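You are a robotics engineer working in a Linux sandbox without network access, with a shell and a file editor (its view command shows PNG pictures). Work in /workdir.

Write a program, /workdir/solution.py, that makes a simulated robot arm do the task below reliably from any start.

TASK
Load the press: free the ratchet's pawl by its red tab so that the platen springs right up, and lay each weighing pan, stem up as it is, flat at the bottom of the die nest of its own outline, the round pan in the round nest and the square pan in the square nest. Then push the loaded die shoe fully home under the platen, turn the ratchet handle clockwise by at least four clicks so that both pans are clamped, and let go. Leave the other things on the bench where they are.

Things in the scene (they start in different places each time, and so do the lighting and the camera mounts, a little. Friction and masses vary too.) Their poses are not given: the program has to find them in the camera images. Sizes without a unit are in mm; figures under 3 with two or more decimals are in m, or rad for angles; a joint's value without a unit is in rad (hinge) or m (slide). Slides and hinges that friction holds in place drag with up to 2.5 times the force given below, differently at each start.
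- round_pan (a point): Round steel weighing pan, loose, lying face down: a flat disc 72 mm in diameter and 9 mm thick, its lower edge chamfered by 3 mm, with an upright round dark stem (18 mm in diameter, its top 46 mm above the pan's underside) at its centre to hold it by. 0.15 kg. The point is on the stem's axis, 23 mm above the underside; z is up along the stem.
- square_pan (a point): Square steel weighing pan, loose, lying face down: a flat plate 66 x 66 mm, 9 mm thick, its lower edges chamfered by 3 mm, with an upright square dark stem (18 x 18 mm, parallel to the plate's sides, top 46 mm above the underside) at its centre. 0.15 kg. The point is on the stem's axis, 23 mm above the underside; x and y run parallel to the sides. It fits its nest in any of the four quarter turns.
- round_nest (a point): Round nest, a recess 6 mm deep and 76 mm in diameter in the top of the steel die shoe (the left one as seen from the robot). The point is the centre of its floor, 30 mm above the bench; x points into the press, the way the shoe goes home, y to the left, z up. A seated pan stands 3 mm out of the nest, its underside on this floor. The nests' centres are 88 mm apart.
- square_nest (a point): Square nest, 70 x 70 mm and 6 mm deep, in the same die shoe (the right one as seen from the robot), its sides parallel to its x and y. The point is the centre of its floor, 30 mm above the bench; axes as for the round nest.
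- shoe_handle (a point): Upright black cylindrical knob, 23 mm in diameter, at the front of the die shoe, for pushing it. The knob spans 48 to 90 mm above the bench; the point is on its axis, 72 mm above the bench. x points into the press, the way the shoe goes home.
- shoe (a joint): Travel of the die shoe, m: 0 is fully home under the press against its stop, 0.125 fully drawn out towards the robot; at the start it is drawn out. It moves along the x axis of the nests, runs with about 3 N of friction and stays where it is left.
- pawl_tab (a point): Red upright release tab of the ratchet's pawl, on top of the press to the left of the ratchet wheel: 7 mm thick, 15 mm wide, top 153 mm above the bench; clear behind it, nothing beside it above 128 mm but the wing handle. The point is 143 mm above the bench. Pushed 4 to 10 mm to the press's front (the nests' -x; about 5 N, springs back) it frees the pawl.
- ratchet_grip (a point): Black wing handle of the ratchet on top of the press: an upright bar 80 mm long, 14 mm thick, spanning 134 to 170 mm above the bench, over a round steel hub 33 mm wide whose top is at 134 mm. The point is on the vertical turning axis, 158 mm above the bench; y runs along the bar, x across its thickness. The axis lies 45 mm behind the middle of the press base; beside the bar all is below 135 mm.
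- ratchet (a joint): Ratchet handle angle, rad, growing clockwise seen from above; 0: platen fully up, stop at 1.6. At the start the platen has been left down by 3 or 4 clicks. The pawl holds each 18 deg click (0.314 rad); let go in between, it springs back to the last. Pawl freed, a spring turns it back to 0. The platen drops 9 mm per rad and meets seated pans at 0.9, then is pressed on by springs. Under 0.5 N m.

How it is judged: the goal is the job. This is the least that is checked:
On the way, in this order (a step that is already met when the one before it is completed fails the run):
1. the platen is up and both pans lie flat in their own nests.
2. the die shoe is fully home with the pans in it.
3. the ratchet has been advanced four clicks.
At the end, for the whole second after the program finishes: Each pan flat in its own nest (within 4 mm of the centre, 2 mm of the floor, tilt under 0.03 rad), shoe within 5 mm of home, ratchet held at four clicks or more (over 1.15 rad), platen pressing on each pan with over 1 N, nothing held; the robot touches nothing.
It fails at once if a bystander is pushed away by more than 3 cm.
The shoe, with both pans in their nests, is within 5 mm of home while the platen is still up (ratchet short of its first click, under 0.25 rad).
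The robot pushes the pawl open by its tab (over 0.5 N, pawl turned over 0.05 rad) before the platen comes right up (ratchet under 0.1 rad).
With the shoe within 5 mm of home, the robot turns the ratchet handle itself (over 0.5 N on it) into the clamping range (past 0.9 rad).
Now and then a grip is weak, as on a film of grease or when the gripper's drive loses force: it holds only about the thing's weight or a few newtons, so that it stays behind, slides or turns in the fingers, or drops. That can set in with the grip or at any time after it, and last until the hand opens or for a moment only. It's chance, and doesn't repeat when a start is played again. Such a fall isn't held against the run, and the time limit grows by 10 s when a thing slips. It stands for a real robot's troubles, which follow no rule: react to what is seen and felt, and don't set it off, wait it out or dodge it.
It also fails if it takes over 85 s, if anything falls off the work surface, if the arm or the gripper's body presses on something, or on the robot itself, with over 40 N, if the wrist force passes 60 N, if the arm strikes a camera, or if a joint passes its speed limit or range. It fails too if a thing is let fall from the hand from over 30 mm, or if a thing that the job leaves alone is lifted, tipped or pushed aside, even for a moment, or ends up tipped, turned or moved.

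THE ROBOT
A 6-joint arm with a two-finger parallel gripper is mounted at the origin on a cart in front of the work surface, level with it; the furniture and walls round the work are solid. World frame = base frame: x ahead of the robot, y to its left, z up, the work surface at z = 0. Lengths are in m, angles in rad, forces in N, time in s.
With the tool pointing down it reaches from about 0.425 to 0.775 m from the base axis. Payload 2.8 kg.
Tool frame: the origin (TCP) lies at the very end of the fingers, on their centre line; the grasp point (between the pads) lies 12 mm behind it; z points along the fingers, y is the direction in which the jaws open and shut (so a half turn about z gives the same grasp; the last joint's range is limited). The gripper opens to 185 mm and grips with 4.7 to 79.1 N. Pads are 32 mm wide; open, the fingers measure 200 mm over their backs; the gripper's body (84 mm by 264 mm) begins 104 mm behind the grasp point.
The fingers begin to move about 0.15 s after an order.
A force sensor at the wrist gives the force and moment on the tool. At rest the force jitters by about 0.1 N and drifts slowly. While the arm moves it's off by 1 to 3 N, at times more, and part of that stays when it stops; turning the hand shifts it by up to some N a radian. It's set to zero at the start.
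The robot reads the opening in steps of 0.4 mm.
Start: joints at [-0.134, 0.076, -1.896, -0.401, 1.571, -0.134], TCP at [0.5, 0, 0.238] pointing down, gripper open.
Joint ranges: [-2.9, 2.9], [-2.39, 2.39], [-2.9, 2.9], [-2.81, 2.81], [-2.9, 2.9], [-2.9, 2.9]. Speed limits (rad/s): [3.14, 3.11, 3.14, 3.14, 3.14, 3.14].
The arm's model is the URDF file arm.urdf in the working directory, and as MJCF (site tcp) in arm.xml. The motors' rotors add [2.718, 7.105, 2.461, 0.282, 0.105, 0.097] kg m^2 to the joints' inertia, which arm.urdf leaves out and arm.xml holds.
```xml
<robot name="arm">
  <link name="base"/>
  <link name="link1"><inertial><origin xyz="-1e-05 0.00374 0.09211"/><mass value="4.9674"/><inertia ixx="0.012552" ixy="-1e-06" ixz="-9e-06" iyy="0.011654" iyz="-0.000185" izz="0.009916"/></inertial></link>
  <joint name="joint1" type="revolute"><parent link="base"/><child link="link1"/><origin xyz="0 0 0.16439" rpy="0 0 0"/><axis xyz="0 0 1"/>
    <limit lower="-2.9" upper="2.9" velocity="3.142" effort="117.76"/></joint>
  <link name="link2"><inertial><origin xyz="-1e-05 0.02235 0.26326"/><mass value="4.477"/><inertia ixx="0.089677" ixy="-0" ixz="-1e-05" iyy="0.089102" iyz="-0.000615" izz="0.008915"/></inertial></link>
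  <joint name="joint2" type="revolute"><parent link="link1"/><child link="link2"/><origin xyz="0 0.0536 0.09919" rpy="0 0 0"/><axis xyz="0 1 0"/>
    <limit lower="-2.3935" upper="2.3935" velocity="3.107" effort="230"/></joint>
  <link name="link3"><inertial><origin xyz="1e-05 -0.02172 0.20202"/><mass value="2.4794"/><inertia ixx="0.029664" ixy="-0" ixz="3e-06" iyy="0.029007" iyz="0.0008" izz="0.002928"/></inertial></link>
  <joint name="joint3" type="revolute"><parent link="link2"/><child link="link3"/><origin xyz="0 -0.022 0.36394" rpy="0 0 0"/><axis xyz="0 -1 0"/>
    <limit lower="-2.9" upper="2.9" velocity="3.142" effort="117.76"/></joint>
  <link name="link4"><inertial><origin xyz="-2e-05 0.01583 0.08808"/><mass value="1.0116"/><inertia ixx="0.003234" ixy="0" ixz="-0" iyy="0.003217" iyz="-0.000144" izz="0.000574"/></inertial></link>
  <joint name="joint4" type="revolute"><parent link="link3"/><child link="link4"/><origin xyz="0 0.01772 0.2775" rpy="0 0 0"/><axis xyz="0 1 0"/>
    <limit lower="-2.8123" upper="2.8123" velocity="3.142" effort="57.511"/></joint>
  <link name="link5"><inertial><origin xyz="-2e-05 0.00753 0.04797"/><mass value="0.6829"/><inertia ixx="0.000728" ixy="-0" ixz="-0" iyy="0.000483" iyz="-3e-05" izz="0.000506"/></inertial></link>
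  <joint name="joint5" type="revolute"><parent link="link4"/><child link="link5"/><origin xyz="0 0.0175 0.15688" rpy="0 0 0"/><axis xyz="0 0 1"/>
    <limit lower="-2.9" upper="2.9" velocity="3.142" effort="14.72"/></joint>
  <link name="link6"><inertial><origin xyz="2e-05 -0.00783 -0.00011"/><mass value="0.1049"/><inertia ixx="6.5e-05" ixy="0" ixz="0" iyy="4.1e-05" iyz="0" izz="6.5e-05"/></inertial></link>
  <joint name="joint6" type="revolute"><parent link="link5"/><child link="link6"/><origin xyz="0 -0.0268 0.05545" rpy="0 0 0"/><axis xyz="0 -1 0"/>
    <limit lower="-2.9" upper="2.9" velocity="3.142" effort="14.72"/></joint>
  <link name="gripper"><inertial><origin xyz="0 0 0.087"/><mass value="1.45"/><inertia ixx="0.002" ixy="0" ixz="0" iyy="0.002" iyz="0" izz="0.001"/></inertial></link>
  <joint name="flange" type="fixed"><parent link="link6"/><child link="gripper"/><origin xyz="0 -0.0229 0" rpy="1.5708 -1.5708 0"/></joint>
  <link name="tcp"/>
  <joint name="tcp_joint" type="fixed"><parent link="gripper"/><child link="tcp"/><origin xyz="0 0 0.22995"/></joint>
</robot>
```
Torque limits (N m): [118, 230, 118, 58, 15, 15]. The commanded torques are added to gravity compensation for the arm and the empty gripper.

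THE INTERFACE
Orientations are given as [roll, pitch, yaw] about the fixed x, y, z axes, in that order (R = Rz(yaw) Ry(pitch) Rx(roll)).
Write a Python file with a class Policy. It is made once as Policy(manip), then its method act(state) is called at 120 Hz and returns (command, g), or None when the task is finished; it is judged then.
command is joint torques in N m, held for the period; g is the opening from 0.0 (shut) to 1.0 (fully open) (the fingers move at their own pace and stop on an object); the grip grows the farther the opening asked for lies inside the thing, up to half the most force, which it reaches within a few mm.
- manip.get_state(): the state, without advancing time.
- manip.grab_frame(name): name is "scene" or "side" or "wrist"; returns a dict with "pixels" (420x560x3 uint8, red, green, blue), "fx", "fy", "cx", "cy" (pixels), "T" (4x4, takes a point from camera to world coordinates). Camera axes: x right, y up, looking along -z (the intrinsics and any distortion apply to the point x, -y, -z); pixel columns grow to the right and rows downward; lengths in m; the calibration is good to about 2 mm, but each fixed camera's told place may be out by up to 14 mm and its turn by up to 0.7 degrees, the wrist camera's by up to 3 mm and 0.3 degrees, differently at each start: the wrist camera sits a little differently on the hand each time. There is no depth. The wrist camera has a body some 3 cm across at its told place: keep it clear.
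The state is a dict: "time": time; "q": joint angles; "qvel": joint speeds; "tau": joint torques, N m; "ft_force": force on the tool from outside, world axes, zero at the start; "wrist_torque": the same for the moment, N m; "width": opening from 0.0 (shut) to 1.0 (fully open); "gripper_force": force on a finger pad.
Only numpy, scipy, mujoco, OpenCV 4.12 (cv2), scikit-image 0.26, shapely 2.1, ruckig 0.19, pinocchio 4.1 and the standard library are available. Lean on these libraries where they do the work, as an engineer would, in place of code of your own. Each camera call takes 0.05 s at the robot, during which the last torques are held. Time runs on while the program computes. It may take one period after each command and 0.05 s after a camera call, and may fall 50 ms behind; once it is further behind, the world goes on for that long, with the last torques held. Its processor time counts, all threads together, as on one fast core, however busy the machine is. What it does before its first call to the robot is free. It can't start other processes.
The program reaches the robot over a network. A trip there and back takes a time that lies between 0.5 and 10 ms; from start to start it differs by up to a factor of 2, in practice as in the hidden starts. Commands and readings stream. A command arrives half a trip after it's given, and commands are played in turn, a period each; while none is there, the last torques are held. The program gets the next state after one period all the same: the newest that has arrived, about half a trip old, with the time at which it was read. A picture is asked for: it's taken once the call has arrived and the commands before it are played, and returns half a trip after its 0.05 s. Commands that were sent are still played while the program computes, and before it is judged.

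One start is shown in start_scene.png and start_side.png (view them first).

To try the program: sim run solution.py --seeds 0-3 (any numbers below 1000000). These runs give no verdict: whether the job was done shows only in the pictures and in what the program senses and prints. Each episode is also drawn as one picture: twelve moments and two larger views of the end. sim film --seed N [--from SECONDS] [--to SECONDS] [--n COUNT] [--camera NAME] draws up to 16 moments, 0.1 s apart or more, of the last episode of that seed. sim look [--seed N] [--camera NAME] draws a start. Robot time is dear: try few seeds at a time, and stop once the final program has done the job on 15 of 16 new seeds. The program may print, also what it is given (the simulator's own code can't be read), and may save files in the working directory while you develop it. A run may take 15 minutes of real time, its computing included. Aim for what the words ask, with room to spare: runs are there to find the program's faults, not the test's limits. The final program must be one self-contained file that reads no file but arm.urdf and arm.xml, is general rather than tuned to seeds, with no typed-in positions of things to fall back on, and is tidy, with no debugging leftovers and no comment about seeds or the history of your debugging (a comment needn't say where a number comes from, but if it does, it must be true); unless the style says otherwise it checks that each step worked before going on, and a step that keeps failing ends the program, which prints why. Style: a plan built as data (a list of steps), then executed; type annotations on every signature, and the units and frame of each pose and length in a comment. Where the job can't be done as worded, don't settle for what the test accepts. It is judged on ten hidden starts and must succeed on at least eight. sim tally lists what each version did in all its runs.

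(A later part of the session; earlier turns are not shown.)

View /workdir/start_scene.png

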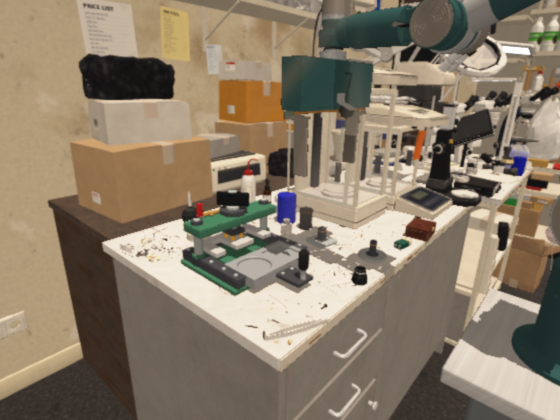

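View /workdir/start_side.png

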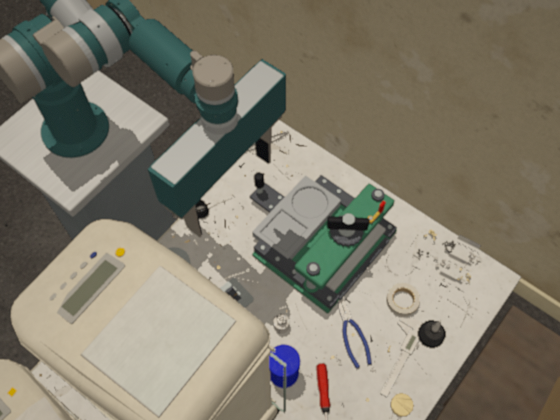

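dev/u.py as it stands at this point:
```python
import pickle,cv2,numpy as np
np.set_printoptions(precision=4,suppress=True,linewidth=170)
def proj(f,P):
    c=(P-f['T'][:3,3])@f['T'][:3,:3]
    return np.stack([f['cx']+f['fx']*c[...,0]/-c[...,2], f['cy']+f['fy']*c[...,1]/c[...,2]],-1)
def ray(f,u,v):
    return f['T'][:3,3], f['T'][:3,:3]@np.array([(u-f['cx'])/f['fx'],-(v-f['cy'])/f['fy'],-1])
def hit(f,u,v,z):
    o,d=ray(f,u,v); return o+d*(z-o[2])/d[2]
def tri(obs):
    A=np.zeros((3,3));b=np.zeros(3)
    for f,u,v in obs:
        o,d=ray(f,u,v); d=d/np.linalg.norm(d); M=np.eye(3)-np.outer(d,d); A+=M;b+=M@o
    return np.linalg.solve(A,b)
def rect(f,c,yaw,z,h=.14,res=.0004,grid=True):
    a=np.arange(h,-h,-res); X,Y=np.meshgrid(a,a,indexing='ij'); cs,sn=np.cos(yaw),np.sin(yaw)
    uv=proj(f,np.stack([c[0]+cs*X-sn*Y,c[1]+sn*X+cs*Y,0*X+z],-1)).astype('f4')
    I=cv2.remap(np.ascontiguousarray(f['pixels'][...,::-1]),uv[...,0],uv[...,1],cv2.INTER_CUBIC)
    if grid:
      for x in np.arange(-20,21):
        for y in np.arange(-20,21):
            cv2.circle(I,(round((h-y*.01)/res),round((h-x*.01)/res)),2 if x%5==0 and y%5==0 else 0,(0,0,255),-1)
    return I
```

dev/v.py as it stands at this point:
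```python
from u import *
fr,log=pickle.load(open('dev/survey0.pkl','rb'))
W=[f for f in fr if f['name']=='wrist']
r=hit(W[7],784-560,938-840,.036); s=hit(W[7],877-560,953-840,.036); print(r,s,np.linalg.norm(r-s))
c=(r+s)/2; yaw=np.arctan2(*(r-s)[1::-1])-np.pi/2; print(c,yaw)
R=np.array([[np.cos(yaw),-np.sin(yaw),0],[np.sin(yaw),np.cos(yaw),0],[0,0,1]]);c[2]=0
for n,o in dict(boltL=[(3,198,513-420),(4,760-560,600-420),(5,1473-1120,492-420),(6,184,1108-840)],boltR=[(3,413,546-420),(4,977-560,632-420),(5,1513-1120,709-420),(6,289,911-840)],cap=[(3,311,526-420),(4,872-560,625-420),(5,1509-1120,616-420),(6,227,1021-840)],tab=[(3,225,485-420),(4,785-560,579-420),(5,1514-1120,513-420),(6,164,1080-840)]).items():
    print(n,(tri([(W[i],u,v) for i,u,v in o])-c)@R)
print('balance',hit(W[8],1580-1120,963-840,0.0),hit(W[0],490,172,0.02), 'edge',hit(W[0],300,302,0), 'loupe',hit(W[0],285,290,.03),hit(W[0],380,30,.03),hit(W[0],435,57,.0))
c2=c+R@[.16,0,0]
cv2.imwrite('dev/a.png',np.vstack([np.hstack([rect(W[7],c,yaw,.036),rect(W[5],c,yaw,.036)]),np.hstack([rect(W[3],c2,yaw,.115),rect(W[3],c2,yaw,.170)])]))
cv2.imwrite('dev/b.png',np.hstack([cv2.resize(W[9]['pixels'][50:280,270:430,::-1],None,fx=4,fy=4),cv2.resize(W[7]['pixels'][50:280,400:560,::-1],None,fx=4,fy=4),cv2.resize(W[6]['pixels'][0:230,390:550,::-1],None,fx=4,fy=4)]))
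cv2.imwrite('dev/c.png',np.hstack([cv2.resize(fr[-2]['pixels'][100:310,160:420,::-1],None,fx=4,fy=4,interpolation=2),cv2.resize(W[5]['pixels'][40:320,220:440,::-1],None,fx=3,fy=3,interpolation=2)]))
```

```bash
cd /workdir; cat > solution.py <<'E'
"""Load the press: free the pawl, seat both pans, push the shoe home, clamp.

Lengths are in m, angles in rad, forces in N and times in s unless marked px.
A pose is a 4x4 matrix that takes points from a thing's own frame to the world.

Frames (z is up, and 0 on the bench, in the first three):
  world  the robot's base: x ahead, y to the left.
  press  origin under the ratchet's axis: x the way the shoe goes home, y to the left.
  shoe   origin midway between the nests, axes as for the press.
  pan    origin at the centre of the underside, z along the stem.
  tool   origin at the TCP, z along the fingers, y across the jaws, camera on the +x side.
"""
from __future__ import annotations

from collections.abc import Callable, Generator, Sequence
from typing import Any, NamedTuple

import cv2
import mujoco
import numpy as np
from scipy.optimize import least_squares
from scipy.spatial.transform import Rotation
from shapely.geometry import LineString, Point

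cv2.setNumThreads(1)

Array = np.ndarray
Routine = Generator[None, None, Any]  # yields once per control period
DT = 1 / 120  # s


class StepFailed(Exception):
    """A step did not have the effect that it should have had."""


# --------------------------------------------------------------------------- geometry

def pose(xyz: Sequence[float] | Array = (0, 0, 0), yaw: float = 0.0) -> Array:
    """Pose from a position (m) and a turn about z (rad), both in the parent frame."""
    c, s = np.cos(yaw), np.sin(yaw)
    return np.array([[c, -s, 0, xyz[0]], [s, c, 0, xyz[1]], [0, 0, 1, xyz[2]], [0, 0, 0, 1]])


def nudge(change: Sequence[float] | Array) -> Array:
    """Pose from a shift (m) and a rotation vector (rad), both in the parent frame."""
    result = pose(change[:3])
    result[:3, :3] = cv2.Rodrigues(np.array(change[3:], float))[0]
    return result


def hand_pose(frame: Array, xyz: Sequence[float] | Array, yaw: float = 0.0, lean: float = 0.0) -> Array:
    """World pose of the tool pointing down at `xyz` (m) with `yaw` (rad), both in `frame`.

    `lean` (rad) tips the hand about the jaws' axis, away from its camera side.
    """
    return frame @ pose(xyz, yaw) @ nudge((0, 0, 0, 0, -lean, 0)) @ np.diag([1.0, -1, -1, 1])


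def transform(frame: Array, points: Sequence[float] | Array) -> Array:
    """Points (m) given in `frame`, expressed in its parent."""
    return np.asarray(points) @ frame[:3, :3].T + frame[:3, 3]


def yaw_of(frame: Array) -> float:
    return float(np.arctan2(frame[1, 0], frame[0, 0]))


def tilt_of(frame: Array) -> float:
    """Angle (rad) between the frame's z axis and the vertical line."""
    return float(np.arccos(min(abs(frame[2, 2]), 1.0)))


def wrap(angle: float, period: float = 2 * np.pi) -> float:
    return (angle + period / 2) % period - period / 2


def lattice(xs: Sequence[float] | Array, ys: Sequence[float] | Array, zs: Sequence[float] | Array) -> Array:
    return np.stack(np.meshgrid(xs, ys, zs, indexing="ij"), -1).reshape(-1, 3)


# An outline has one row per edge point: position (m), outward normal, shade of the inside.
BRIGHT, DARK, EITHER = 1, -1, 0


def circle(centre: Sequence[float], radius: float, shade: int, count: int) -> Array:
    """Level circular outline; centre and radius in m, in the thing's own frame."""
    angles = (np.arange(count) + 0.5) * 2 * np.pi / count
    normals = np.c_[np.cos(angles), np.sin(angles), np.zeros(count)]
    return np.c_[centre + radius * normals, normals, np.full(count, shade)]


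def rectangle(centre: Sequence[float], half_x: float, half_y: float, shade: int, count: int) -> Array:
    """Level rectangular outline without corners; sizes in m, in the thing's own frame."""
    normals = np.repeat([[1.0, 0, 0], [-1, 0, 0], [0, 1, 0], [0, -1, 0]], count // 4, axis=0)
    along = np.tile(np.linspace(-0.8, 0.8, count // 4), 4)[:, None] * normals[:, [1, 0, 2]]
    return np.c_[centre + (normals + along) * [half_x, half_y, 0], normals, np.full(count, shade)]


# --------------------------------------------------------------------------- shapes of the things

# Press frame, m: bridge, handle cap, column heads and the bolts of the guide rails.
PRESS_OUTLINE = np.vstack(
    [rectangle((0, 0, 0.1095), 0.035, 0.123, EITHER, 40), circle((0, 0, 0.1723), 0.0112, BRIGHT, 16)]
    + [circle((0, y, 0.1275), 0.0071, BRIGHT, 16) for y in (-0.105, 0.105)]
    + [circle((x, y, 0.0385), 0.0042, BRIGHT, 8) for x in (-0.130, -0.090) for y in (-0.104, 0.104)])
TAB_BACK = (0.029, 0.078)  # m, press frame: middle of the red tab's rear face
BAR_POINTS = lattice((-0.0065, 0, 0.0065), (-0.035, -0.03, -0.024, -0.018, 0.018, 0.024, 0.03, 0.035),
                     (0.140, 0.163))  # m, press frame: inside the wing handle at ratchet angle 0
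# Press frame, m: points on the bridge, column heads, wing handle and tab that the hand must miss.
PRESS_TOP = np.vstack([lattice((-0.035, 0, 0.035), np.linspace(-0.123, 0.123, 17), (0.095, 0.118)),
                       lattice((-0.012, 0.012), (-0.117, -0.093, 0.093, 0.117), (0.128,)),
                       lattice((-0.008, 0.008), np.linspace(-0.04, 0.04, 5), (0.135, 0.155, 0.173)),
                       [(*TAB_BACK, 0.153)]])
CLICK = np.pi / 10  # rad of the ratchet
CLAMP_CLICKS = 4

# Shoe frame, m: the die block and the two bolts of the knob's tongue; then the nests' mouths too.
BLOCK_OUTLINE = np.vstack([rectangle((0, 0, 0.0365), 0.049, 0.090, EITHER, 48)]
                          + [circle((-0.0601, y, 0.0277), 0.0037, BRIGHT, 8) for y in (-0.015, 0.015)])
SHOE_OUTLINE = np.vstack([BLOCK_OUTLINE, circle((0, 0.044, 0.036), 0.0397, DARK, 32),
                          rectangle((0, -0.044, 0.036), 0.037, 0.037, DARK, 32)])
SHOE_FRONT = BLOCK_OUTLINE[BLOCK_OUTLINE[:, 0] < -0.045]  # what stays in sight with the shoe home
SHOE_STROKE = 0.125  # m
NEST_FLOOR = 0.030  # m, world z
KNOB_X, KNOB_RADIUS, KNOB_TOP = -0.103, 0.0115, 0.090  # m, shoe frame
STEM_HALF, STEM_TOP, PLATE_TOP = 0.009, 0.046, 0.009  # m, pan frame


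class Pan(NamedTuple):
    name: str
    nest_y: float  # m, shoe frame
    square: bool
    rim: Array  # outlines: m, pan frame
    collar: Array
    stem: Array


ROUND_PAN = Pan("round pan", 0.044, False, circle((0, 0, 0.008), 0.036, EITHER, 48),
                circle((0, 0, 0.010), 0.0165, DARK, 32), circle((0, 0, STEM_TOP), STEM_HALF, EITHER, 16))
SQUARE_PAN = Pan("square pan", -0.044, True, rectangle((0, 0, 0.008), 0.033, 0.033, EITHER, 48),
                 rectangle((0, 0, 0.010), 0.0143, 0.0143, DARK, 32),
                 rectangle((0, 0, STEM_TOP), STEM_HALF, STEM_HALF, EITHER, 16))

# Tool frame, m.
JAW_STROKE, FINGER_THICKNESS, PAD_HALF = 0.185, 0.0075, 0.016
STEM_OPENING = 0.044  # m between the jaws when they pass a stem or the wing handle
HAND_BOXES = (((-0.022, -0.034, -0.116), (0.022, 0.034, 0.0)),  # fingers, at STEM_OPENING
              ((-0.045, -0.132, -0.230), (0.045, 0.132, -0.116)),  # body
              ((0.050, -0.035, -0.230), (0.085, 0.0, -0.192)))  # camera


# --------------------------------------------------------------------------- vision

class Shot:
    """A wrist camera picture, with the hand masked out."""

    def __init__(self, frame: dict[str, Any], tool: Array, opening: float, mount_error: Array) -> None:
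        """`tool`: world pose; `opening`: m; `mount_error`: pose of the true camera in the told one."""
        self.image = cv2.GaussianBlur(np.asarray(frame["pixels"], np.float32), (0, 0), 0.7)
        self.focal = np.array([frame["fx"], -frame["fy"]])  # px
        self.centre = np.array([frame["cx"], frame["cy"]])  # px
        self.camera = np.asarray(frame["T"]) @ mount_error  # world pose
        self.free = np.zeros(self.image.shape[:2], np.float32)
        self.free[2:-2, 2:-2] = 1
        finger = lattice((-0.019, 0.019), (opening / 2 - 0.003, opening / 2 + 0.011), (0.002,))
        root = lattice((-0.024, 0.024), (opening / 2 - 0.003, opening / 2 + 0.018), (-0.14,))
        body = lattice((-0.04, 0.033), (-0.132, 0.132), (-0.147,))  # all three: m, tool frame
        for part in (np.r_[finger, root], np.r_[finger, root] * [1, -1, 1], body):
            hull = cv2.convexHull(self.project(transform(tool, part)).astype(np.int32))
            cv2.fillConvexPoly(self.free, hull, 0)

    def project(self, points: Array, mount_change: Array | None = None) -> Array:
        """Pixels (column, row) of world points (m)."""
        camera = self.camera if mount_change is None else self.camera @ mount_change
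        local = (points - camera[:3, 3]) @ camera[:3, :3]
        return self.centre + self.focal * local[..., :2] / -local[..., 2:]


def sample(image: Array, pixels: Array) -> Array:
    return cv2.remap(image, pixels.astype(np.float32), None, cv2.INTER_LINEAR)


class Edges(NamedTuple):
    """For each point of an outline, the image edge that goes with it."""
    visible: Array
    found: Array
    pixels: Array  # px
    normals: Array  # unit vectors in the image
    offsets: Array  # px from the projected point, along the normal


def find_edges(shot: Shot, outline: Array, place: Array, reach: float) -> Edges:
    """Look `reach` px to each side of an outline that is put at the world pose `place`."""
    pixels = shot.project(transform(place, outline[:, :3]))
    tangents = outline[:, [4, 3, 5]] * [-1e-4, 1e-4, 0]
    along = shot.project(transform(place, outline[:, :3] + tangents)) - pixels
    along /= np.linalg.norm(along, axis=1, keepdims=True)
    normals = along[:, ::-1] * [-1, 1]
    steps = np.arange(-reach - 0.75, reach + 0.8, 0.25)  # px
    lines = pixels[:, None] + normals[:, None] * steps[:, None]
    colour = sum(sample(shot.image, lines + k * along[:, None]) for k in (-1, 0, 1)) / 3
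    drop = colour[:, :-4] - colour[:, 4:]
    shade = outline[:, 6:7]
    slope = np.where(shade == EITHER, np.abs(drop).max(2), shade * drop.mean(2))
    offsets = steps[3:-3]
    middle = slope[:, 1:-1]
    peak = (middle >= slope[:, :-2]) & (middle > slope[:, 2:])
    contrast = peak * middle / (colour[:, 3:-3].mean(2) + 20)
    merit = np.sqrt(np.clip(contrast - 0.012, 0, None)) * np.exp(-(offsets / reach) ** 2)
    best = offsets[merit.argmax(1)]
    visible = sample(shot.free, lines).min(1) > 0.99
    return Edges(visible, visible & (merit.max(1) > 0), pixels + normals * best[:, None], normals, best)


def support(shots: Sequence[Shot], outline: Array, place: Array) -> float:
    """Share of an outline (at the world pose `place`) that has an image edge within 1 px."""
    edges = [find_edges(shot, outline, place, 2.0) for shot in shots]
    hits = sum(np.sum(e.found & (np.abs(e.offsets) <= 1)) for e in edges)
    return float(hits / max(sum(e.visible.sum() for e in edges), 0.4 * len(outline)))


def fit_outlines(shots: Sequence[Shot], outlines: Sequence[Array],
                 model: Callable[[Array], tuple[Sequence[Array], Array | None]],
                 spread: Sequence[float], reaches: Sequence[float]) -> Array:
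    """Find the parameters with which `model` lays the outlines on the edges in the shots.

    `model` gives the outlines' world poses and a change of the camera mount. The parameters
    (m, rad) start at 0 with the prior `spread`; `reaches` are the rounds' search ranges in px.
    """
    scaled = np.zeros(len(spread))
    matches: list[tuple[Shot, int, Edges]] = []

    def residuals(trial: Array) -> Array:
        places, mount = model(trial * spread)
        misses = [((shot.project(transform(places[k], outlines[k][:, :3]), mount) - e.pixels)
                   * e.normals).sum(1)[e.found] for shot, k, e in matches]
        return np.concatenate([0.3 * trial, *misses])

    for reach in reaches:
        places, mount = model(scaled * spread)
        matches.clear()
        for shot in shots:
            as_seen = np.eye(4) if mount is None else shot.camera @ np.linalg.inv(shot.camera @ mount)
            matches += [(shot, k, find_edges(shot, outline, as_seen @ places[k], reach))
                        for k, outline in enumerate(outlines)]
        scaled = least_squares(lambda x: residuals(x - 1), scaled + 1, loss="soft_l1", f_scale=0.15 * reach,
                               ftol=1e-3, max_nfev=10).x - 1
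    return scaled * spread


def match_outline(shot: Shot, outline: Array, height: float, yaws: Sequence[float] | Array,
                  count: int) -> list[Array]:
    """The `count` best world poses (on the bench) of a flat outline lying at world z = `height` (m)."""
    cell, cells, pad, bins = 0.002, 300, 60, 16  # a top view of `cells` squared cells of `cell` m
    eye, gaze = shot.camera[:3, 3], -shot.camera[:3, 2]
    corner = (eye + gaze * (height - eye[2]) / gaze[2])[:2] - cell * cells / 2  # m, world
    axis = cell * np.arange(cells)
    pixels = shot.project(lattice(corner[0] + axis, corner[1] + axis, (height,))).reshape(cells, cells, 2)
    view = np.log(sample(shot.image, pixels) + 20)
    free = cv2.erode(sample(shot.free, pixels), np.ones((3, 3))) > 0.99
    dx, dy = (cv2.Sobel(view, cv2.CV_32F, *order, scale=0.25) for order in ((0, 1), (1, 0)))
    channel = (dx ** 2 + dy ** 2).argmax(2)[..., None]
    dx, dy = (np.take_along_axis(d, channel, 2)[..., 0] for d in (dx, dy))
    size = np.hypot(dx, dy) + 1e-6
    strength = free * np.clip(size / 0.08, 0, 1)
    rising = []  # per direction: how surely the view brightens that way in or next to a cell
    for angle in np.arange(bins) * 2 * np.pi / bins:
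        agreement = np.clip(8 * (dx * np.cos(angle) + dy * np.sin(angle)) / size - 7, 0, 1)
        rising.append(np.pad(cv2.dilate((strength * agreement).astype(np.float32), np.ones((2, 2))), pad))
    either = [np.maximum(rising[k], rising[k - bins // 2]) for k in range(bins)]

    scores = np.zeros((len(yaws), cells, cells), np.float32)
    for score, yaw in zip(scores, yaws):
        shifts = pad + np.floor(transform(pose(yaw=yaw), outline[:, :3])[:, :2] / cell + 1).astype(int)
        angles = np.arctan2(outline[:, 4], outline[:, 3]) + yaw + np.pi * (outline[:, 6] == BRIGHT)
        directions = np.round(angles * bins / (2 * np.pi)).astype(int) % bins
        for (i, j), k, shade in zip(shifts, directions, outline[:, 6]):
            score += (either if shade == EITHER else rising)[k][i:i + cells, j:j + cells]
    best, found = scores.max(0), []
    for _ in range(count):
        i, j = np.unravel_index(best.argmax(), best.shape)
        found.append(pose((corner[0] + cell * i, corner[1] + cell * j, 0), yaws[scores[:, i, j].argmax()]))
        cv2.circle(best, (int(j), int(i)), 10, 0, -1)
    return found


def slide_to_fit(shots: Sequence[Shot], outline: Array, frame: Array, shifts: Array) -> float:
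    """The shift (m) along the x axis of the world pose `frame` at which an outline fits best."""
    rough = max(shifts, key=lambda x: support(shots, outline, frame @ pose((x, 0, 0))))
    return rough + fit_outlines(shots, [outline], lambda x: ([frame @ pose((rough + x[0], 0, 0))], None),
                                [0.003], (3, 2))[0]


def refine(shots: Sequence[Shot], outline: Array, guess: Array, spread: Sequence[float],
           reaches: Sequence[float] = (4, 2.5, 1.5)) -> Array:
    """Improve the world pose `guess`; `spread` (m, rad; its own axes) is how far out it may be."""
    return guess @ nudge(fit_outlines(shots, [outline], lambda x: ([guess @ nudge(x)], None), spread, reaches))


# Spreads for `refine`: m along and rad about x, y, z.
ON_A_LEVEL = (0.005, 0.005, 0, 0, 0, 0.1)
UPRIGHT = (0.005, 0.005, 0.01, 0, 0, 0.1)
ANY_WAY = (0.005, 0.005, 0.01, 0.1, 0.1, 0.1)


def find_shoe(shot: Shot) -> Array:
    """Rough world pose of the drawn-out shoe, whose front faces the robot."""
    guesses = match_outline(shot, SHOE_OUTLINE, 0.036, np.arange(-0.8, 0.81, 0.025), 3)
    fits = [refine([shot], SHOE_OUTLINE, guess, ON_A_LEVEL) for guess in guesses]
    shoe = max(fits, key=lambda fit: support([shot], SHOE_OUTLINE, fit))
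    if support([shot], SHOE_OUTLINE, shoe) < 0.45:
        raise StepFailed("the die shoe is not in sight")
    return shoe


def calibrate(shots: Sequence[Shot], shoe: Array) -> tuple[Array, float, Array]:
    """From a rough world pose of the shoe: world pose of the press, shoe travel (m), mount change."""
    def shoe_model(x: Array) -> tuple[list[Array], Array]:
        return [shoe @ pose((x[0], x[1], 0), x[2])], nudge(x[3:9])

    def full_model(x: Array) -> tuple[list[Array], Array]:
        (block,), mount = shoe_model(first + x[:9])
        return [block, block @ pose((rough_travel + x[9], 0, 0))], mount

    def press_support(travel: float) -> float:
        (block,), mount = shoe_model(first)
        return sum(support([shot], PRESS_OUTLINE, shot.camera @ np.linalg.inv(shot.camera @ mount)
                           @ block @ pose((travel, 0, 0))) for shot in shots[-2:])

    spread = [0.005, 0.005, 0.03] + [0.002] * 3 + [0.003] * 3  # m, rad: shoe, then camera mount
    first = fit_outlines(shots, [SHOE_OUTLINE], shoe_model, spread, (8, 5, 3))
    rough_travel = max(SHOE_STROKE + np.arange(-0.03, 0.006, 0.0015), key=press_support)
    fit = fit_outlines(shots, [SHOE_OUTLINE, PRESS_OUTLINE], full_model, spread + [0.005], (4, 2.5, 1.5))
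    (_, press), mount = full_model(fit)
    return press, rough_travel + fit[9], mount


def ratchet_angle(shots: Sequence[Shot], press: Array) -> float:
    """Ratchet angle (rad): where the black wing handle lies on the press (a world pose)."""
    angles = np.arange(-0.7, 2.4, 0.01)
    points = np.array([transform(press @ pose(yaw=-angle), BAR_POINTS) for angle in angles])
    light, seen = np.zeros(len(angles)), np.full(len(angles), 1e-6)
    for shot in shots:
        pixels = shot.project(points)
        free = sample(shot.free, pixels)
        light += (free * np.log(sample(shot.image, pixels).max(2) + 20)).sum(1)
        seen += free.sum(1)
    light = np.where(seen > 0.4 * len(BAR_POINTS), light / seen, np.inf)
    if not np.isfinite(light.min()) or np.median(light) - light.min() < 0.15:
        raise StepFailed("the wing handle is not in sight")
    return float(angles[light < light.min() + 0.03].mean())


def pan_support(shots: Sequence[Shot], pan: Pan, place: Array) -> float:
    """How well (0 to 1) both rim and collar of a pan show at the world pose `place`."""
    return float(np.sqrt(support(shots, pan.rim, place) * support(shots, pan.collar, place)))


PAN_SEEN = 0.55  # least pan_support that counts as seeing the pan


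def find_pan(shots: Sequence[Shot], pan: Pan) -> Array:
    """World pose of a pan, flat on the bench if it is there, else raised or leaning."""
    plate, whole = np.r_[pan.rim, pan.collar], np.r_[pan.rim, pan.collar, pan.stem]
    yaws = np.arange(0, np.pi / 2, np.pi / 48) if pan.square else [0.0]

    def quality(place: Array) -> float:
        return pan_support(shots, pan, place)

    def guesses(height: float) -> list[Array]:
        return [pose((0, 0, height)) @ guess for shot in shots[:2]
                for guess in match_outline(shot, plate, height + PLATE_TOP, yaws, 2)]

    fits = [refine(shots, plate, guess, ON_A_LEVEL) for guess in guesses(0.0)]
    best = max(fits, key=quality)
    if quality(best) < 0.75:
        fits = [refine(shots, whole, guess, ANY_WAY, (6, 4, 2.5, 1.5))
                for guess in [best, *guesses(0.017), *guesses(NEST_FLOOR + 0.003)]]
        start = max(fits, key=quality)
        fits += [refine(shots, whole, start @ nudge((0, 0, 0, *tip, 0)), ANY_WAY, (4, 3, 2.5, 1.5))
                 for tip in ((0.3, 0), (-0.3, 0), (0, 0.3), (0, -0.3))]
        loose = max(fits, key=lambda fit: quality(fit) + 0.2 * support(shots, pan.stem, fit))
        if quality(loose) > quality(best) + 0.08:
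            best = loose
    if quality(best) < PAN_SEEN:
        raise StepFailed(f"the {pan.name} is not in sight with its stem up")
    return best


def find_held_pan(shot: Shot, pan: Pan, expected: Array) -> Array | None:
    """World pose of a pan in the jaws, which may have slid down from the pose `expected`."""
    plate = np.r_[pan.rim, pan.collar]
    best, best_support = None, PAN_SEEN
    for slide in (0.0, 0.010, 0.020):  # m
        fit = refine([shot], plate, expected @ pose((0, 0, -slide)), UPRIGHT, (6, 3, 1.5))
        if (quality := pan_support([shot], pan, fit)) > best_support:
            best, best_support = fit, quality
        if best_support > 0.8:
            break
    return best


# --------------------------------------------------------------------------- arm

class Arm:
    """Joint servo, and the tool motions that are built on it."""

    STIFFNESS, DAMPING, INTEGRAL = 700.0, 40.0, 3000.0  # 1/s^2, 1/s, 1/s^3, times the inertia
    FRICTION = np.array([4.8, 9.8, 7.0, 2.8, 0.7, 0.7])  # N m, the joints' dry friction
    TORQUE_LIMIT = 0.6 * np.array([118, 230, 118, 58, 15, 15])  # N m
    JOINT_LIMIT = np.array([2.8, 2.3, 2.65, 2.7, 2.8, 2.8])  # rad; the elbow's keeps the arm off itself
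    BUMP = 25.0  # N of unexpected force that ends a motion

    def __init__(self, state: dict[str, Any]) -> None:
        self.model = mujoco.MjModel.from_xml_path("arm.xml")
        self.model.opt.gravity[:] = 0
        self.data = mujoco.MjData(self.model)
        self.state = state
        self.force = np.zeros(3)  # N, world axes, smoothed
        self.q = np.array(state["q"], float)  # set points: rad, rad/s, rad/s^2
        self.speed, self.acceleration = np.zeros(6), np.zeros(6)
        self.error_sum = np.zeros(6)  # rad s
        self.last_torque = np.zeros(6)  # N m
        self.parked = False
        self.opening = JAW_STROKE  # m, as ordered
        self.target = self.forward(self.q)  # world pose of the tool, as ordered

    def sense(self, state: dict[str, Any]) -> None:
        self.state = state
        self.force = self.force + 0.4 * (np.asarray(state["ft_force"]) - self.force)

    @property
    def tool(self) -> Array:
        """World pose of the tool, as measured."""
        return self.forward(self.state["q"])

    @property
    def width(self) -> float:
        """Opening of the jaws (m), as measured."""
        return self.state["width"] * JAW_STROKE

    def forward(self, q: Array) -> Array:
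        """World pose of the tool at the joint angles `q` (rad)."""
        self.data.qpos[:] = q
        mujoco.mj_kinematics(self.model, self.data)
        tool = pose(self.data.site_xpos[0])
        tool[:3, :3] = self.data.site_xmat[0].reshape(3, 3)
        return tool

    def inverse(self, goal: Array, rounds: int) -> Array:
        """Joint angles (rad) near the present ones for the world pose `goal` of the tool."""
        q, jacobian = self.q, np.zeros((6, 6))
        for _ in range(rounds):
            tool = self.forward(q)
            mujoco.mj_comPos(self.model, self.data)
            mujoco.mj_jacSite(self.model, self.data, jacobian[:3], jacobian[3:], 0)
            turn = Rotation.from_matrix(goal[:3, :3] @ tool[:3, :3].T).as_rotvec()
            step = np.linalg.lstsq(jacobian, np.r_[goal[:3, 3] - tool[:3, 3], turn], rcond=1e-4)[0]
            q = q + step / max(1.0, np.abs(step).max() / 0.3)
        return q

    def reaches(self, goal: Array, margin: float = 0.0) -> bool:
        """Whether the tool can take the world pose `goal` with `margin` rad to spare in each joint."""
        q = self.inverse(goal, 16)
        return bool(np.allclose(self.forward(q), goal, atol=1e-3) and np.all(np.abs(q) < self.JOINT_LIMIT - margin))

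    def torque(self) -> Array:
        """Computed torque (N m) with friction compensation."""
        if self.parked:  # well short of breaking the joints free, however long it is held
            return 0.5 * self.last_torque
        error = self.q - self.state["q"]
        self.error_sum = np.clip(self.error_sum + error * DT, -0.003, 0.003)
        self.data.qpos[:], self.data.qvel[:] = self.state["q"], self.speed
        mujoco.mj_forward(self.model, self.data)
        torque = np.zeros(6)
        mujoco.mj_mulM(self.model, self.data, torque, self.acceleration + self.STIFFNESS * error
                       + self.DAMPING * (self.speed - self.state["qvel"]) + self.INTEGRAL * self.error_sum)
        torque += self.data.qfrc_bias + 0.8 * self.FRICTION * np.tanh((self.speed + 6 * error) / 0.008)
        self.last_torque = np.clip(torque, -self.TORQUE_LIMIT, self.TORQUE_LIMIT)
        return self.last_torque

    def hold(self, duration: float) -> Routine:
        self.speed, self.acceleration = np.zeros(6), np.zeros(6)
        for _ in range(round(duration / DT)):
            yield

    def steer(self, target: Array) -> None:
        """Make the world pose `target` of the tool this period's set point."""
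        q = self.inverse(target, 2)
        speed = (q - self.q) / DT
        self.acceleration = np.clip((speed - self.speed) / DT, -15, 15)
        self.q, self.speed, self.target = q, speed, target

    def move(self, goal: Array, speed: float = 0.25, until: Callable[[Array], bool] | None = None,
             give: bool = False, turn_rate: float = 1.15) -> Routine:
        """Move straight to the world pose `goal`, at a mean `speed` (m/s) and `turn_rate` (rad/s).

        Brakes and returns True once `until` holds for the change in force (N, world axes).
        With `give`, the hand yields to level forces.
        """
        start, zero = self.target, self.force
        shift = goal[:3, 3] - start[:3, 3]
        turn = Rotation.from_matrix(start[:3, :3].T @ goal[:3, :3]).as_rotvec()
        length, angle = np.linalg.norm(shift), np.linalg.norm(turn)
        if length < 1e-4 and angle < 1e-3:
            return False
        if not self.reaches(goal):
            raise StepFailed("a pose is out of the arm's reach")
        duration = max(length / speed, angle / turn_rate, np.sqrt(3.5 * length), np.sqrt(0.7 * angle), 0.2)
        braking = DT / max(DT, 0.8 * length / duration, 0.15 * angle / duration)
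        clock, pace, stopped, bumped, yielded = 0.0, 1.0, False, False, np.zeros(3)
        while clock < 1 and pace > 0:
            felt = self.force - zero
            bumped = bumped or np.linalg.norm(felt) > self.BUMP
            stopped = stopped or bumped or (until is not None and until(felt))
            pace = max(pace - braking * stopped * (4 if bumped else 1), 0)
            clock = min(clock + pace * DT / duration, 1)
            if give:  # 1.5 mm/s for each N beyond 2 N
                yielded[:2] += 0.0015 * DT * (felt[:2] - np.clip(felt[:2], -2, 2))
            share = clock ** 3 * (10 - 15 * clock + 6 * clock ** 2)
            self.steer(pose(share * shift + yielded) @ start @ nudge((0, 0, 0, *(share * turn))))
            yield
        if bumped:
            self.q, self.target, self.error_sum = np.array(self.state["q"]), self.tool, np.zeros(6)
        yield from self.hold(0.05)
        if bumped:
            raise StepFailed("the hand met something on its way")
        return stopped

    def rise(self, height: float) -> Routine:
        """Go straight up until the TCP is at world z = `height` (m) or above."""
        yield from self.move(pose((0, 0, max(height - self.target[2, 3], 0))) @ self.target)

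    def jaws(self, opening: float) -> Routine:
        """Order an opening (m), and wait until the fingers have got there or have stopped."""
        self.opening = opening
        widths: list[float] = []
        while abs(self.width - opening) > 0.002 and len(widths) * DT < 2:
            widths.append(self.width)
            if len(widths) * DT > 0.4 and np.ptp(widths[-15:]) < 0.0006:
                break
            yield


# --------------------------------------------------------------------------- the job

OVER_PRESS = 0.200  # m, world z of the TCP that clears the wing handle
OVER_SHOE = 0.105  # m, world z of the TCP that clears the knob and the seated pans
GRIP_HEIGHT = 0.021  # m, pan frame: z of the TCP on a stem
LEAN = 0.2  # rad: keeps the hand's body back from what stands beyond a pan or a nest
# World yaw (rad) that turns the hand's long body along the depth of the bench, so that it is
# narrowest towards the things that stand to the left and to the right of a pan.
NARROW_YAW = -1.45


class Job:
    """What is known of the scene, and the actions and checks of which the plan is made."""

    def __init__(self, manip: Any, arm: Arm) -> None:
        self.manip, self.arm = manip, arm
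        self.lookout = arm.target  # world pose of the tool at the start, from which the bench is in view
        self.mount_error = np.eye(4)  # pose of the true camera in the told one
        self.overview: list[Shot] = []  # shots of the whole bench
        self.pans: dict[str, Array] = {}  # world poses of the pans, while they are known
        self.seated: list[Pan] = []
        self.press: Array  # world pose, from the survey
        self.travel: float  # m by which the shoe is drawn out, from the survey
        self.ratchet: float  # rad, as last seen

    @property
    def shoe(self) -> Array:
        """World pose of the shoe."""
        return self.press @ pose((-self.travel, 0, 0))

    def nest(self, pan: Pan) -> Array:
        """World pose of the centre of the floor of a pan's nest."""
        return self.shoe @ pose((0, pan.nest_y, NEST_FLOOR))

    def look(self) -> Routine:
        """Take a shot. The arm stays parked until the next period, so there is time to work on it."""
        yield from self.arm.hold(0.1)
        self.arm.parked = True
        yield from self.arm.hold(2 * DT)
        self.arm.parked = False
        return Shot(self.manip.grab_frame("wrist"), self.arm.tool, self.arm.width, self.mount_error)

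    def go_over(self, goal: Array, height: float) -> Routine:
        """Bring the TCP above the world pose `goal`, keeping it at world z = `height` (m) or higher."""
        yield from self.arm.rise(height)
        yield from self.arm.move(pose((0, 0, max(height - goal[2, 3], 0))) @ goal)

    def look_around(self) -> Routine:
        """Take a stereo pair of the bench."""
        yield from self.arm.rise(OVER_PRESS)
        self.arm.opening = JAW_STROKE
        self.overview = []
        for shift in ((0, 0, 0), (-0.04, 0.08, -0.02)):  # m, world axes
            yield from self.arm.move(pose(shift) @ self.lookout)
            yield from self.arm.jaws(JAW_STROKE)
            self.overview.append((yield from self.look()))

    # ----- survey

    def survey(self) -> Routine:
        """Find the press, and with it the camera's mounting error, by turning the hand above it."""
        yield from self.look_around()
        shoe = find_shoe(self.overview[-1])
        for xyz, yaw in (((0.02, -0.03, 0.24), 0.9), ((0.06, 0.04, 0.24), -1.3)):  # m, rad, shoe frame
            yield from self.arm.move(hand_pose(shoe, xyz, yaw))
            self.overview.append((yield from self.look()))
        self.press, self.travel, change = calibrate(self.overview, shoe)
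        for shot in self.overview:
            shot.camera = shot.camera @ change
        if min(support(self.overview, PRESS_OUTLINE, self.press),
               support(self.overview, SHOE_OUTLINE, self.shoe)) < 0.6:
            raise StepFailed("the pictures of the press do not agree")
        self.mount_error = self.mount_error @ change

    def check_all_found(self) -> Routine:
        self.pans = {pan.name: find_pan(self.overview[:2], pan) for pan in (ROUND_PAN, SQUARE_PAN)}
        self.ratchet = ratchet_angle(self.overview[2:], self.press)
        yield from self.arm.hold(0.05)
        return f"shoe {1e3 * self.travel:.1f} mm out, ratchet at {self.ratchet:.2f} rad"

    # ----- pawl

    def free_pawl(self) -> Routine:
        """Push the tab to the front with the back of the shut fingers."""
        def behind_tab(gap: float) -> Array:
            """World pose of the tool with `gap` m between finger and resting tab."""
            return hand_pose(self.press, (TAB_BACK[0] + FINGER_THICKNESS + gap, TAB_BACK[1], 0.136), -np.pi / 2)

        self.arm.opening = 0.0
        yield from self.go_over(behind_tab(0.008), OVER_PRESS)
        yield from self.arm.jaws(0.0)
        yield from self.arm.move(behind_tab(0.008), 0.1)
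        yield from self.arm.move(behind_tab(-0.008), 0.015, until=lambda force: force @ self.press[:3, 0] > 12)
        yield from self.arm.hold(0.7)
        yield from self.arm.move(behind_tab(0.008), 0.04)

    def check_platen_up(self) -> Routine:
        yield from self.arm.rise(OVER_PRESS)
        self.ratchet = ratchet_angle([(yield from self.look())], self.press)
        if abs(self.ratchet) > 0.1:
            raise StepFailed(f"the ratchet still stands at {self.ratchet:.2f} rad")
        return f"ratchet at {self.ratchet:.2f} rad"

    # ----- pans

    def clearance(self, tool: Array) -> float:
        """Least distance (m) from the hand, at the world pose `tool`, to the press and its knob."""
        knob = lattice(KNOB_X + KNOB_RADIUS * np.array([-1, 1]), (-KNOB_RADIUS, KNOB_RADIUS), (0.06, KNOB_TOP))
        points = transform(np.linalg.inv(tool), np.r_[transform(self.press, PRESS_TOP), transform(self.shoe, knob)])
        return min(np.linalg.norm(points - np.clip(points, *box), axis=1).min() for box in HAND_BOXES)

    def choose_grip(self, pan: Pan, place: Array) -> Array:
        """Pose of the tool in the pan frame for gripping a pan that lies at the world pose `place`."""
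        on_shoe = abs(transform(np.linalg.inv(self.shoe), place[:3, 3])[1]) < 0.16
        wanted = yaw_of(self.press) if on_shoe else NARROW_YAW
        options = []
        for yaw in np.arange(0, 2 * np.pi, np.pi / 2 if pan.square else np.pi / 18):
            for lean in (LEAN, LEAN / 2, 0.0, -LEAN):
                grip = hand_pose(np.eye(4), (0, 0, GRIP_HEIGHT), yaw, lean)
                grip = pose((*(0.012 * grip[:2, 2]), 0)) @ grip  # centres the pads on the stem
                tool = place @ grip
                cost = abs(wrap(yaw_of(tool) - wanted)) + (LEAN - lean) + 3 * max(tilt_of(tool) - 0.3, 0)
                options.append((cost, lean, grip))
        for _, lean, grip in sorted(options, key=lambda option: option[0]):
            if self.clearance(place @ grip) > 0.008 and self.arm.reaches(place @ grip, 0.08 * (lean > 0)):
                return grip
        raise StepFailed(f"there is no room to grip the {pan.name}")

    def holds_stem(self) -> bool:
        return self.arm.opening == 0 and 0.014 < self.arm.width < 0.027

    def carry_height(self, pan: Pan, place: Array) -> float:
        """World z (m) of the underside of a pan on its way from the world pose `place` to its nest."""
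        way = LineString([place[:2, 3], self.nest(pan)[:2, 3]])
        posts = [transform(self.shoe, (KNOB_X, 0, 0))] + [self.nest(other)[:3, 3] for other in self.seated]
        room = 0.068 if pan.square else 0.058  # m from the pan's centre to a post's
        return KNOB_TOP + 0.012 if any(way.distance(Point(post[:2])) < room for post in posts) else 0.066

    def set_down(self, goal: Array) -> Routine:
        """Lower the pan until it bears on something, near the tool's world pose `goal`, and let go."""
        def touching(force: Array) -> bool:
            return force[2] > 4 or not self.holds_stem()

        landed = yield from self.arm.move(pose((0, 0, 0.010)) @ goal, 0.04, until=touching)
        if not landed:
            landed = yield from self.arm.move(pose((0, 0, -0.006)) @ goal, 0.011, until=touching, give=True)
        if not landed:
            down = GRIP_HEIGHT - 0.004 - self.arm.target[2, 3]  # m, world z: to just below the bench
            yield from self.arm.move(pose((0, 0, min(down, 0))) @ self.arm.target, 0.012, until=touching)
        yield from self.arm.jaws(STEM_OPENING)

    def pick_up(self, pan: Pan) -> Routine:
        """Grip a pan by its stem and lift it. Returns its pose in the tool frame."""
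        if pan.name not in self.pans:
            yield from self.look_around()
            self.pans[pan.name] = find_pan(self.overview, pan)
        place = self.pans.pop(pan.name)
        grip = self.choose_grip(pan, place)
        above = pose((0, 0, 0.055))  # m, pan frame
        self.arm.opening = STEM_OPENING
        if self.arm.target[2, 3] > OVER_PRESS - 0.001:
            yield from self.go_over(place @ above @ grip, OVER_PRESS)
            yield from self.arm.jaws(STEM_OPENING)
        yield from self.go_over(place @ above @ grip, OVER_SHOE)

        shot = yield from self.look()
        place = refine([shot], np.r_[pan.rim, pan.collar], place, ON_A_LEVEL[:5] + (0.1 * pan.square,), (6, 3, 1.5))
        if pan_support([shot], pan, place) < PAN_SEEN:
            raise StepFailed(f"the {pan.name} is not where it was seen")
        if tilt_of(place) > 0.05:
            yield from self.arm.move(place @ above @ grip)
        if (yield from self.arm.move(place @ grip, 0.08, until=lambda force: force[2] > 8)):
            raise StepFailed(f"the fingers landed on the {pan.name}")
        yield from self.arm.jaws(0.0)
        if not self.holds_stem():
            raise StepFailed(f"the jaws missed the stem of the {pan.name}")

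        gripped = self.arm.target
        in_hand = np.linalg.inv(self.arm.tool) @ place
        yield from self.arm.move(pose((0, 0, self.carry_height(pan, place) - place[2, 3])) @ gripped, 0.08)
        lifted = yield from self.check_held(pan, in_hand)
        slide = np.linalg.norm(lifted[:3, 3] - in_hand[:3, 3])  # m
        if slide > 0.005 or self.arm.state["gripper_force"] < 10:
            yield from self.set_down(pose((0, 0, slide)) @ gripped)
            raise StepFailed(f"the grip on the {pan.name} is weak")
        return lifted

    def check_held(self, pan: Pan, in_hand: Array) -> Routine:
        """Pose of the held pan in the tool frame, where it was last at `in_hand`."""
        shot = yield from self.look()
        if not self.holds_stem():
            raise StepFailed(f"the {pan.name} slipped out of the fingers")
        place = find_held_pan(shot, pan, self.arm.tool @ in_hand)
        return in_hand if place is None else np.linalg.inv(self.arm.tool) @ place

    def seating_pose(self, pan: Pan, in_hand: Array) -> Array:
        """World pose of the tool, facing the press, that seats a pan held at `in_hand` (tool frame)."""
        grip = np.linalg.inv(in_hand)
        yaw = yaw_of(grip)
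        return self.nest(pan) @ pose(yaw=wrap(yaw, np.pi / 2) * pan.square - yaw) @ grip

    def load(self, pan: Pan) -> Routine:
        """Take a pan from wherever it lies and lay it in its nest."""
        if self.holds_stem():
            yield from self.set_down(pose((0, 0, -0.010)) @ self.arm.target)
        if self.arm.target[2, 3] < OVER_SHOE:
            yield from self.arm.jaws(STEM_OPENING)
        in_hand = yield from self.pick_up(pan)
        height = (self.arm.target @ in_hand)[2, 3]  # m, world z of the underside
        over_nest = pose((0, 0, height - NEST_FLOOR)) @ self.seating_pose(pan, in_hand)
        yield from self.arm.move(over_nest, 0.2, until=lambda force: not self.holds_stem())
        in_hand = yield from self.check_held(pan, in_hand)
        yield from self.set_down(self.seating_pose(pan, in_hand))

    def check_seated(self, pan: Pan) -> Routine:
        """A pan that is let go with its outline inside its nest's can rest only on the floor."""
        yield from self.arm.rise(OVER_SHOE)
        shot = yield from self.look()
        nest = self.nest(pan)
        place = refine([shot], np.r_[pan.collar, pan.collar, pan.rim], nest, ON_A_LEVEL, (5, 2.5, 1.5))
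        off = np.linalg.inv(nest) @ place
        miss = np.hypot(*off[:2, 3])  # m by which the outline is off centre; the nest allows 0.002
        if pan.square:
            miss = np.abs(off[:2, 3]).max() + 0.03 * abs(yaw_of(off))
        if support([shot], pan.collar, place) < PAN_SEEN or miss > 0.0026:
            raise StepFailed(f"the {pan.name} does not lie in its nest")
        self.seated.append(pan)
        return f"{1e3 * miss:.1f} mm off centre"

    # ----- shoe

    def behind_knob(self, travel: float) -> Array:
        """World pose of the tool whose shut fingers touch the knob with the shoe `travel` m out."""
        return hand_pose(self.press, (KNOB_X - KNOB_RADIUS - PAD_HALF - travel, 0, 0.060))

    def push_shoe(self) -> Routine:
        inward = self.press[:3, 0]
        start = self.behind_knob(self.travel + 0.009)
        yield from self.arm.rise(OVER_SHOE)
        self.arm.opening = 0.0
        yield from self.go_over(start, OVER_SHOE)
        yield from self.arm.jaws(0.0)
        yield from self.arm.move(start, 0.08)
        unloaded = self.arm.force

        def stopped(_: Array) -> bool:
            return (unloaded - self.arm.force) @ inward > 16

        near_home = self.behind_knob(min(0.008, self.travel))
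        yield from self.arm.move(self.behind_knob(self.travel), 0.025, until=stopped)
        if not (yield from self.arm.move(near_home, 0.06, until=stopped)):
            yield from self.arm.move(self.behind_knob(-0.006), 0.008, until=stopped)
        yield from self.arm.move(pose(-0.015 * inward) @ self.arm.target)

    def check_shoe_home(self) -> Routine:
        yield from self.arm.rise(OVER_SHOE)
        shot = yield from self.look()
        travel = -slide_to_fit([shot], SHOE_FRONT, self.press, np.arange(-SHOE_STROKE - 0.005, 0.01, 0.001))
        if support([shot], SHOE_FRONT, self.press @ pose((-travel, 0, 0))) < 0.5:
            raise StepFailed("the front of the shoe is not in sight")
        self.travel = travel
        if travel > 0.002:
            raise StepFailed(f"the shoe is still {1e3 * travel:.1f} mm out")
        return f"shoe {1e3 * travel:.1f} mm out"

    # ----- ratchet

    def on_handle(self, angle: float) -> Array:
        """World pose of the tool that grips the wing handle at the ratchet angle `angle` (rad)."""
        return hand_pose(self.press, (0, 0, 0.143), np.pi / 2 - angle)

    def read_ratchet(self, angle: float) -> Routine:
        """Let go, and measure the ratchet from above the grip for `angle` (rad)."""
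        if self.arm.width > 0.005:
            yield from self.arm.jaws(STEM_OPENING)
        yield from self.arm.rise(OVER_PRESS)
        self.arm.opening = STEM_OPENING
        yield from self.go_over(self.on_handle(angle) @ pose((-0.045, 0, 0)), OVER_PRESS)
        yield from self.arm.jaws(STEM_OPENING)
        self.ratchet = ratchet_angle([(yield from self.look())], self.press)

    def turn_ratchet(self) -> Routine:
        """Turn the handle half a click past the one wanted, then ease it back towards the pawl."""
        yield from self.read_ratchet(self.ratchet)
        angle = CLICK * round(self.ratchet / CLICK)
        yield from self.go_over(self.on_handle(angle), OVER_PRESS)
        if (yield from self.arm.move(self.on_handle(angle), 0.08, until=lambda force: force[2] > 8)):
            raise StepFailed("the fingers landed on the wing handle")
        yield from self.arm.jaws(0.0)
        if self.arm.width < 0.010:
            raise StepFailed("the jaws missed the wing handle")
        for clicks in (CLAMP_CLICKS + 0.55, CLAMP_CLICKS + 0.2):
            yield from self.arm.move(self.arm.target @ pose(yaw=clicks * CLICK - angle), give=True, turn_rate=0.55)
            angle = clicks * CLICK

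    def check_clamped(self) -> Routine:
        yield from self.read_ratchet(CLAMP_CLICKS * CLICK)
        if self.ratchet < (CLAMP_CLICKS - 0.3) * CLICK:
            raise StepFailed(f"the ratchet holds at only {self.ratchet:.2f} rad")
        return f"ratchet at {self.ratchet:.2f} rad"


# --------------------------------------------------------------------------- the plan

class Step(NamedTuple):
    title: str
    action: Callable[..., Routine]
    check: Callable[..., Routine]  # returns what it measured, or raises StepFailed
    arguments: tuple[Any, ...] = ()
    tries: int = 3


PLAN = [
    Step("find the press and the pans", Job.survey, Job.check_all_found),
    Step("free the pawl", Job.free_pawl, Job.check_platen_up),
    Step("load the round pan", Job.load, Job.check_seated, (ROUND_PAN,), tries=4),
    Step("load the square pan", Job.load, Job.check_seated, (SQUARE_PAN,), tries=4),
    Step("push the shoe home", Job.push_shoe, Job.check_shoe_home),
    Step("clamp the pans", Job.turn_ratchet, Job.check_clamped),
]


def execute(plan: Sequence[Step], job: Job) -> Routine:
    """Do and check each step in turn; a step that keeps failing ends the program."""
    for step in plan:
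        for _ in range(step.tries):
            try:
                yield from step.action(job, *step.arguments)
                outcome = yield from step.check(job, *step.arguments)
            except StepFailed as failure:
                outcome = str(failure)
                print(f"{job.arm.state['time']:5.1f} s  {step.title}: failed, {outcome}")
            else:
                print(f"{job.arm.state['time']:5.1f} s  {step.title}: done, {outcome}")
                break
        else:
            print(f"Stopped: could not {step.title} in {step.tries} tries, as {outcome}.")
            break
    job.arm.parked = True
    yield from job.arm.hold(0.1)


class Policy:
    def __init__(self, manip: Any) -> None:
        self.arm = Arm(manip.get_state())
        self.routine = execute(PLAN, Job(manip, self.arm))

    def act(self, state: dict[str, Any]) -> tuple[Array, float] | None:
        self.arm.sense(state)
        try:
            next(self.routine)
        except StopIteration:
            return None
        return self.arm.torque(), self.arm.opening / JAW_STROKE
E
cat > dev/t1.py <<'E'
import sys,time; sys.path.insert(0,'.')
from u import *
import solution as S
fr,log=pickle.load(open('dev/survey0.pkl','rb'))
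W=[f for f in fr if f['name']=='wrist']
def mk(f,o=.185):
    T=np.eye(4);T[:3,3],T[:3,:3]=f['tcp'];return S.Shot(f,T,o,np.eye(4))
sh=[mk(W[i]) for i in (0,2,5,6)]
t=time.process_time();shoe=S.find_shoe(sh[1]);print(shoe[:3,3],S.yaw_of(shoe),time.process_time()-t)
t=time.process_time();p,tr,m=S.calibrate(sh,shoe);print(p[:3,3],S.yaw_of(p),tr,m,time.process_time()-t)
for s in sh:s.camera=s.camera@m
print(S.support(sh,S.PRESS_OUTLINE,p),S.support(sh,S.SHOE_OUTLINE,p@S.pose((-tr,0,0))),S.ratchet_angle(sh[2:],p))
for pan in (S.ROUND_PAN,S.SQUARE_PAN):
    t=time.process_time();q=S.find_pan(sh[:2],pan);print(q[:3,3],S.yaw_of(q),S.pan_support(sh[:2],pan,q),time.process_time()-t)
for i in range(3,19,3):
    f=dict(W[0]);f['pixels']=cv2.imread(f'pics/look_{i}.png')[...,::-1];s=mk(f)
    shoe=S.find_shoe(s);print(i,shoe[:2,3],'%.2f %.2f'%(S.yaw_of(shoe),S.support([s],S.SHOE_OUTLINE,shoe)),end=' ')
    for pan in (S.ROUND_PAN,S.SQUARE_PAN):
        q=S.find_pan([s],pan);print(q[:3,3],'%.2f %.2f'%(S.yaw_of(q),S.pan_support([s],pan,q)),end=' ')
    print()
# servo on a local model with friction and delay
import mujoco
for fs,delay in ((1,.010),(.6,.014),(1.4,.014),(1,.020)):
    m=mujoco.MjModel.from_xml_path('arm.xml');m.opt.gravity[:]=0;m.opt.timestep=1/960;m.dof_frictionloss[:]=S.Arm.FRICTION*fs;m.dof_damping[:]=[3,5,4,1,.3,.3];m.opt.noslip_iterations=5
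    d=mujoco.MjData(m);d.qpos[:]=W[0]['q'];st=lambda:dict(q=d.qpos.copy(),qvel=d.qvel+np.random.randn(6)*.002,ft_force=np.zeros(3))
    H=[st()]*40;a=S.Arm(st());out=[]
    for g,v in ((S.hand_pose(np.eye(4),(.6,.14,.24),.9),.25),(S.hand_pose(np.eye(4),(.7,.2,.2),-1.5),.25),(S.hand_pose(np.eye(4),(.43,-.1,.1),-1.5,.2),.25),(S.hand_pose(np.eye(4),(.43,-.1,.02),-1.5,.2),.08),(S.hand_pose(np.eye(4),(.43,-.1,.005),-1.5,.2),.011)):
        E=[];V=[]
        def R():
            yield from a.move(g,v); yield from a.hold(.5)
        for _ in R():
            a.sense(H[-1-int(delay*960)]);d.qfrc_applied[:]=a.torque()
            for k in range(8): mujoco.mj_step(m,d);H.append(st())
            E.append(np.linalg.norm((a.tool-a.target)[:3,3])*1e3);V.append(abs(d.qvel).max())
        out.append('max %.1f end %.2f %.2f v %.3f'%(max(E),E[-60],E[-1],max(V[-40:])))
    print(fs,delay,out,a.q)
E
OMP_NUM_THREADS=1 OPENBLAS_NUM_THREADS=1 python dev/t1.py
```

```text
[0.5494 0.1514 0.    ] -0.14440981731097755 0.8202114950000001
[0.67   0.1333 0.    ] -0.14529724895512286 0.11899087852000978 [[ 1.      0.0028 -0.0044 -0.0012]
 [-0.0028  1.     -0.0006  0.0026]
 [ 0.0044  0.0006  1.      0.0005]
 [ 0.      0.      0.      1.    ]] 0.21068318600000024
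0.9393139841688655 0.98046875 1.2400000000000018
[ 0.5249 -0.0913  0.    ] 4.681611983887723e-05 0.897587913521567 0.2194824500000001
[ 0.4366 -0.1099  0.    ] 0.3832123055194455 0.8172935519138763 0.26121016399999997
3 [0.5492 0.1515] -0.14 1.00 [ 0.5224 -0.0901  0.    ] 0.00 0.90 [ 0.4341 -0.109   0.    ] 0.37 0.80 
6 [0.5412 0.1697] 0.14 0.91 [ 0.5497 -0.1092  0.    ] -0.00 0.90 [ 0.4248 -0.1065  0.    ] 1.27 0.83 
9 [0.5406 0.1485] -0.12 1.00 [ 0.4133 -0.1295  0.    ] -0.00 0.89 [ 0.5294 -0.1085  0.    ] 1.45 0.81 
12 [0.53   0.1374] 0.02 0.95 [ 0.5495 -0.1071  0.    ] -0.00 0.89 [ 0.4177 -0.0944  0.    ] 0.37 0.87 
15 [0.5604 0.1626] -0.12 0.97 [ 0.4203 -0.0841  0.    ] -0.02 0.92 [ 0.549  -0.1066  0.    ] 0.78 0.90 
18 [0.5631 0.1728] -0.07 0.97 [ 0.4174 -0.1464  0.    ] 0.06 0.93 [ 0.5379 -0.1081  0.    ] 0.63 0.79 
1 0.01 ['max 0.8 end 0.17 0.17 v 0.006', 'max 0.6 end 0.37 0.25 v 0.003', 'max 1.9 end 0.30 0.30 v 0.000', 'max 0.6 end 0.58 0.58 v 0.002', 'max 0.8 end 0.04 0.05 v 0.001'] [-0.2609  0.7015 -2.5252 -1.7218  1.3818  1.2329]
0.6 0.014 ['max 0.6 end 0.23 0.17 v 0.002', 'max 0.5 end 0.34 0.24 v 0.002', 'max 0.6 end 0.37 0.32 v 0.003', 'max 1.1 end 0.44 0.39 v 0.003', 'max 0.4 end 0.12 0.07 v 0.001'] [-0.2609  0.7015 -2.5252 -1.7218  1.3818  1.2329]
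1.4 0.014 ['max 1.5 end 0.21 0.20 v 0.002', 'max 0.4 end 0.28 0.12 v 0.003', 'max 3.8 end 0.49 0.21 v 0.005', 'max 0.6 end 0.58 0.58 v 0.000', 'max 0.9 end 0.08 0.02 v 0.002'] [-0.2609  0.7015 -2.5252 -1.7218  1.3818  1.2329]
1 0.02 ['max 1.3 end 0.37 0.31 v 0.003', 'max 0.5 end 0.30 0.16 v 0.002', 'max 2.2 end 0.31 0.31 v 0.000', 'max 0.8 end 0.58 0.49 v 0.002', 'max 0.8 end 0.14 0.08 v 0.001'] [-0.2609  0.7015 -2.5252 -1.7218  1.3818  1.2329]
```

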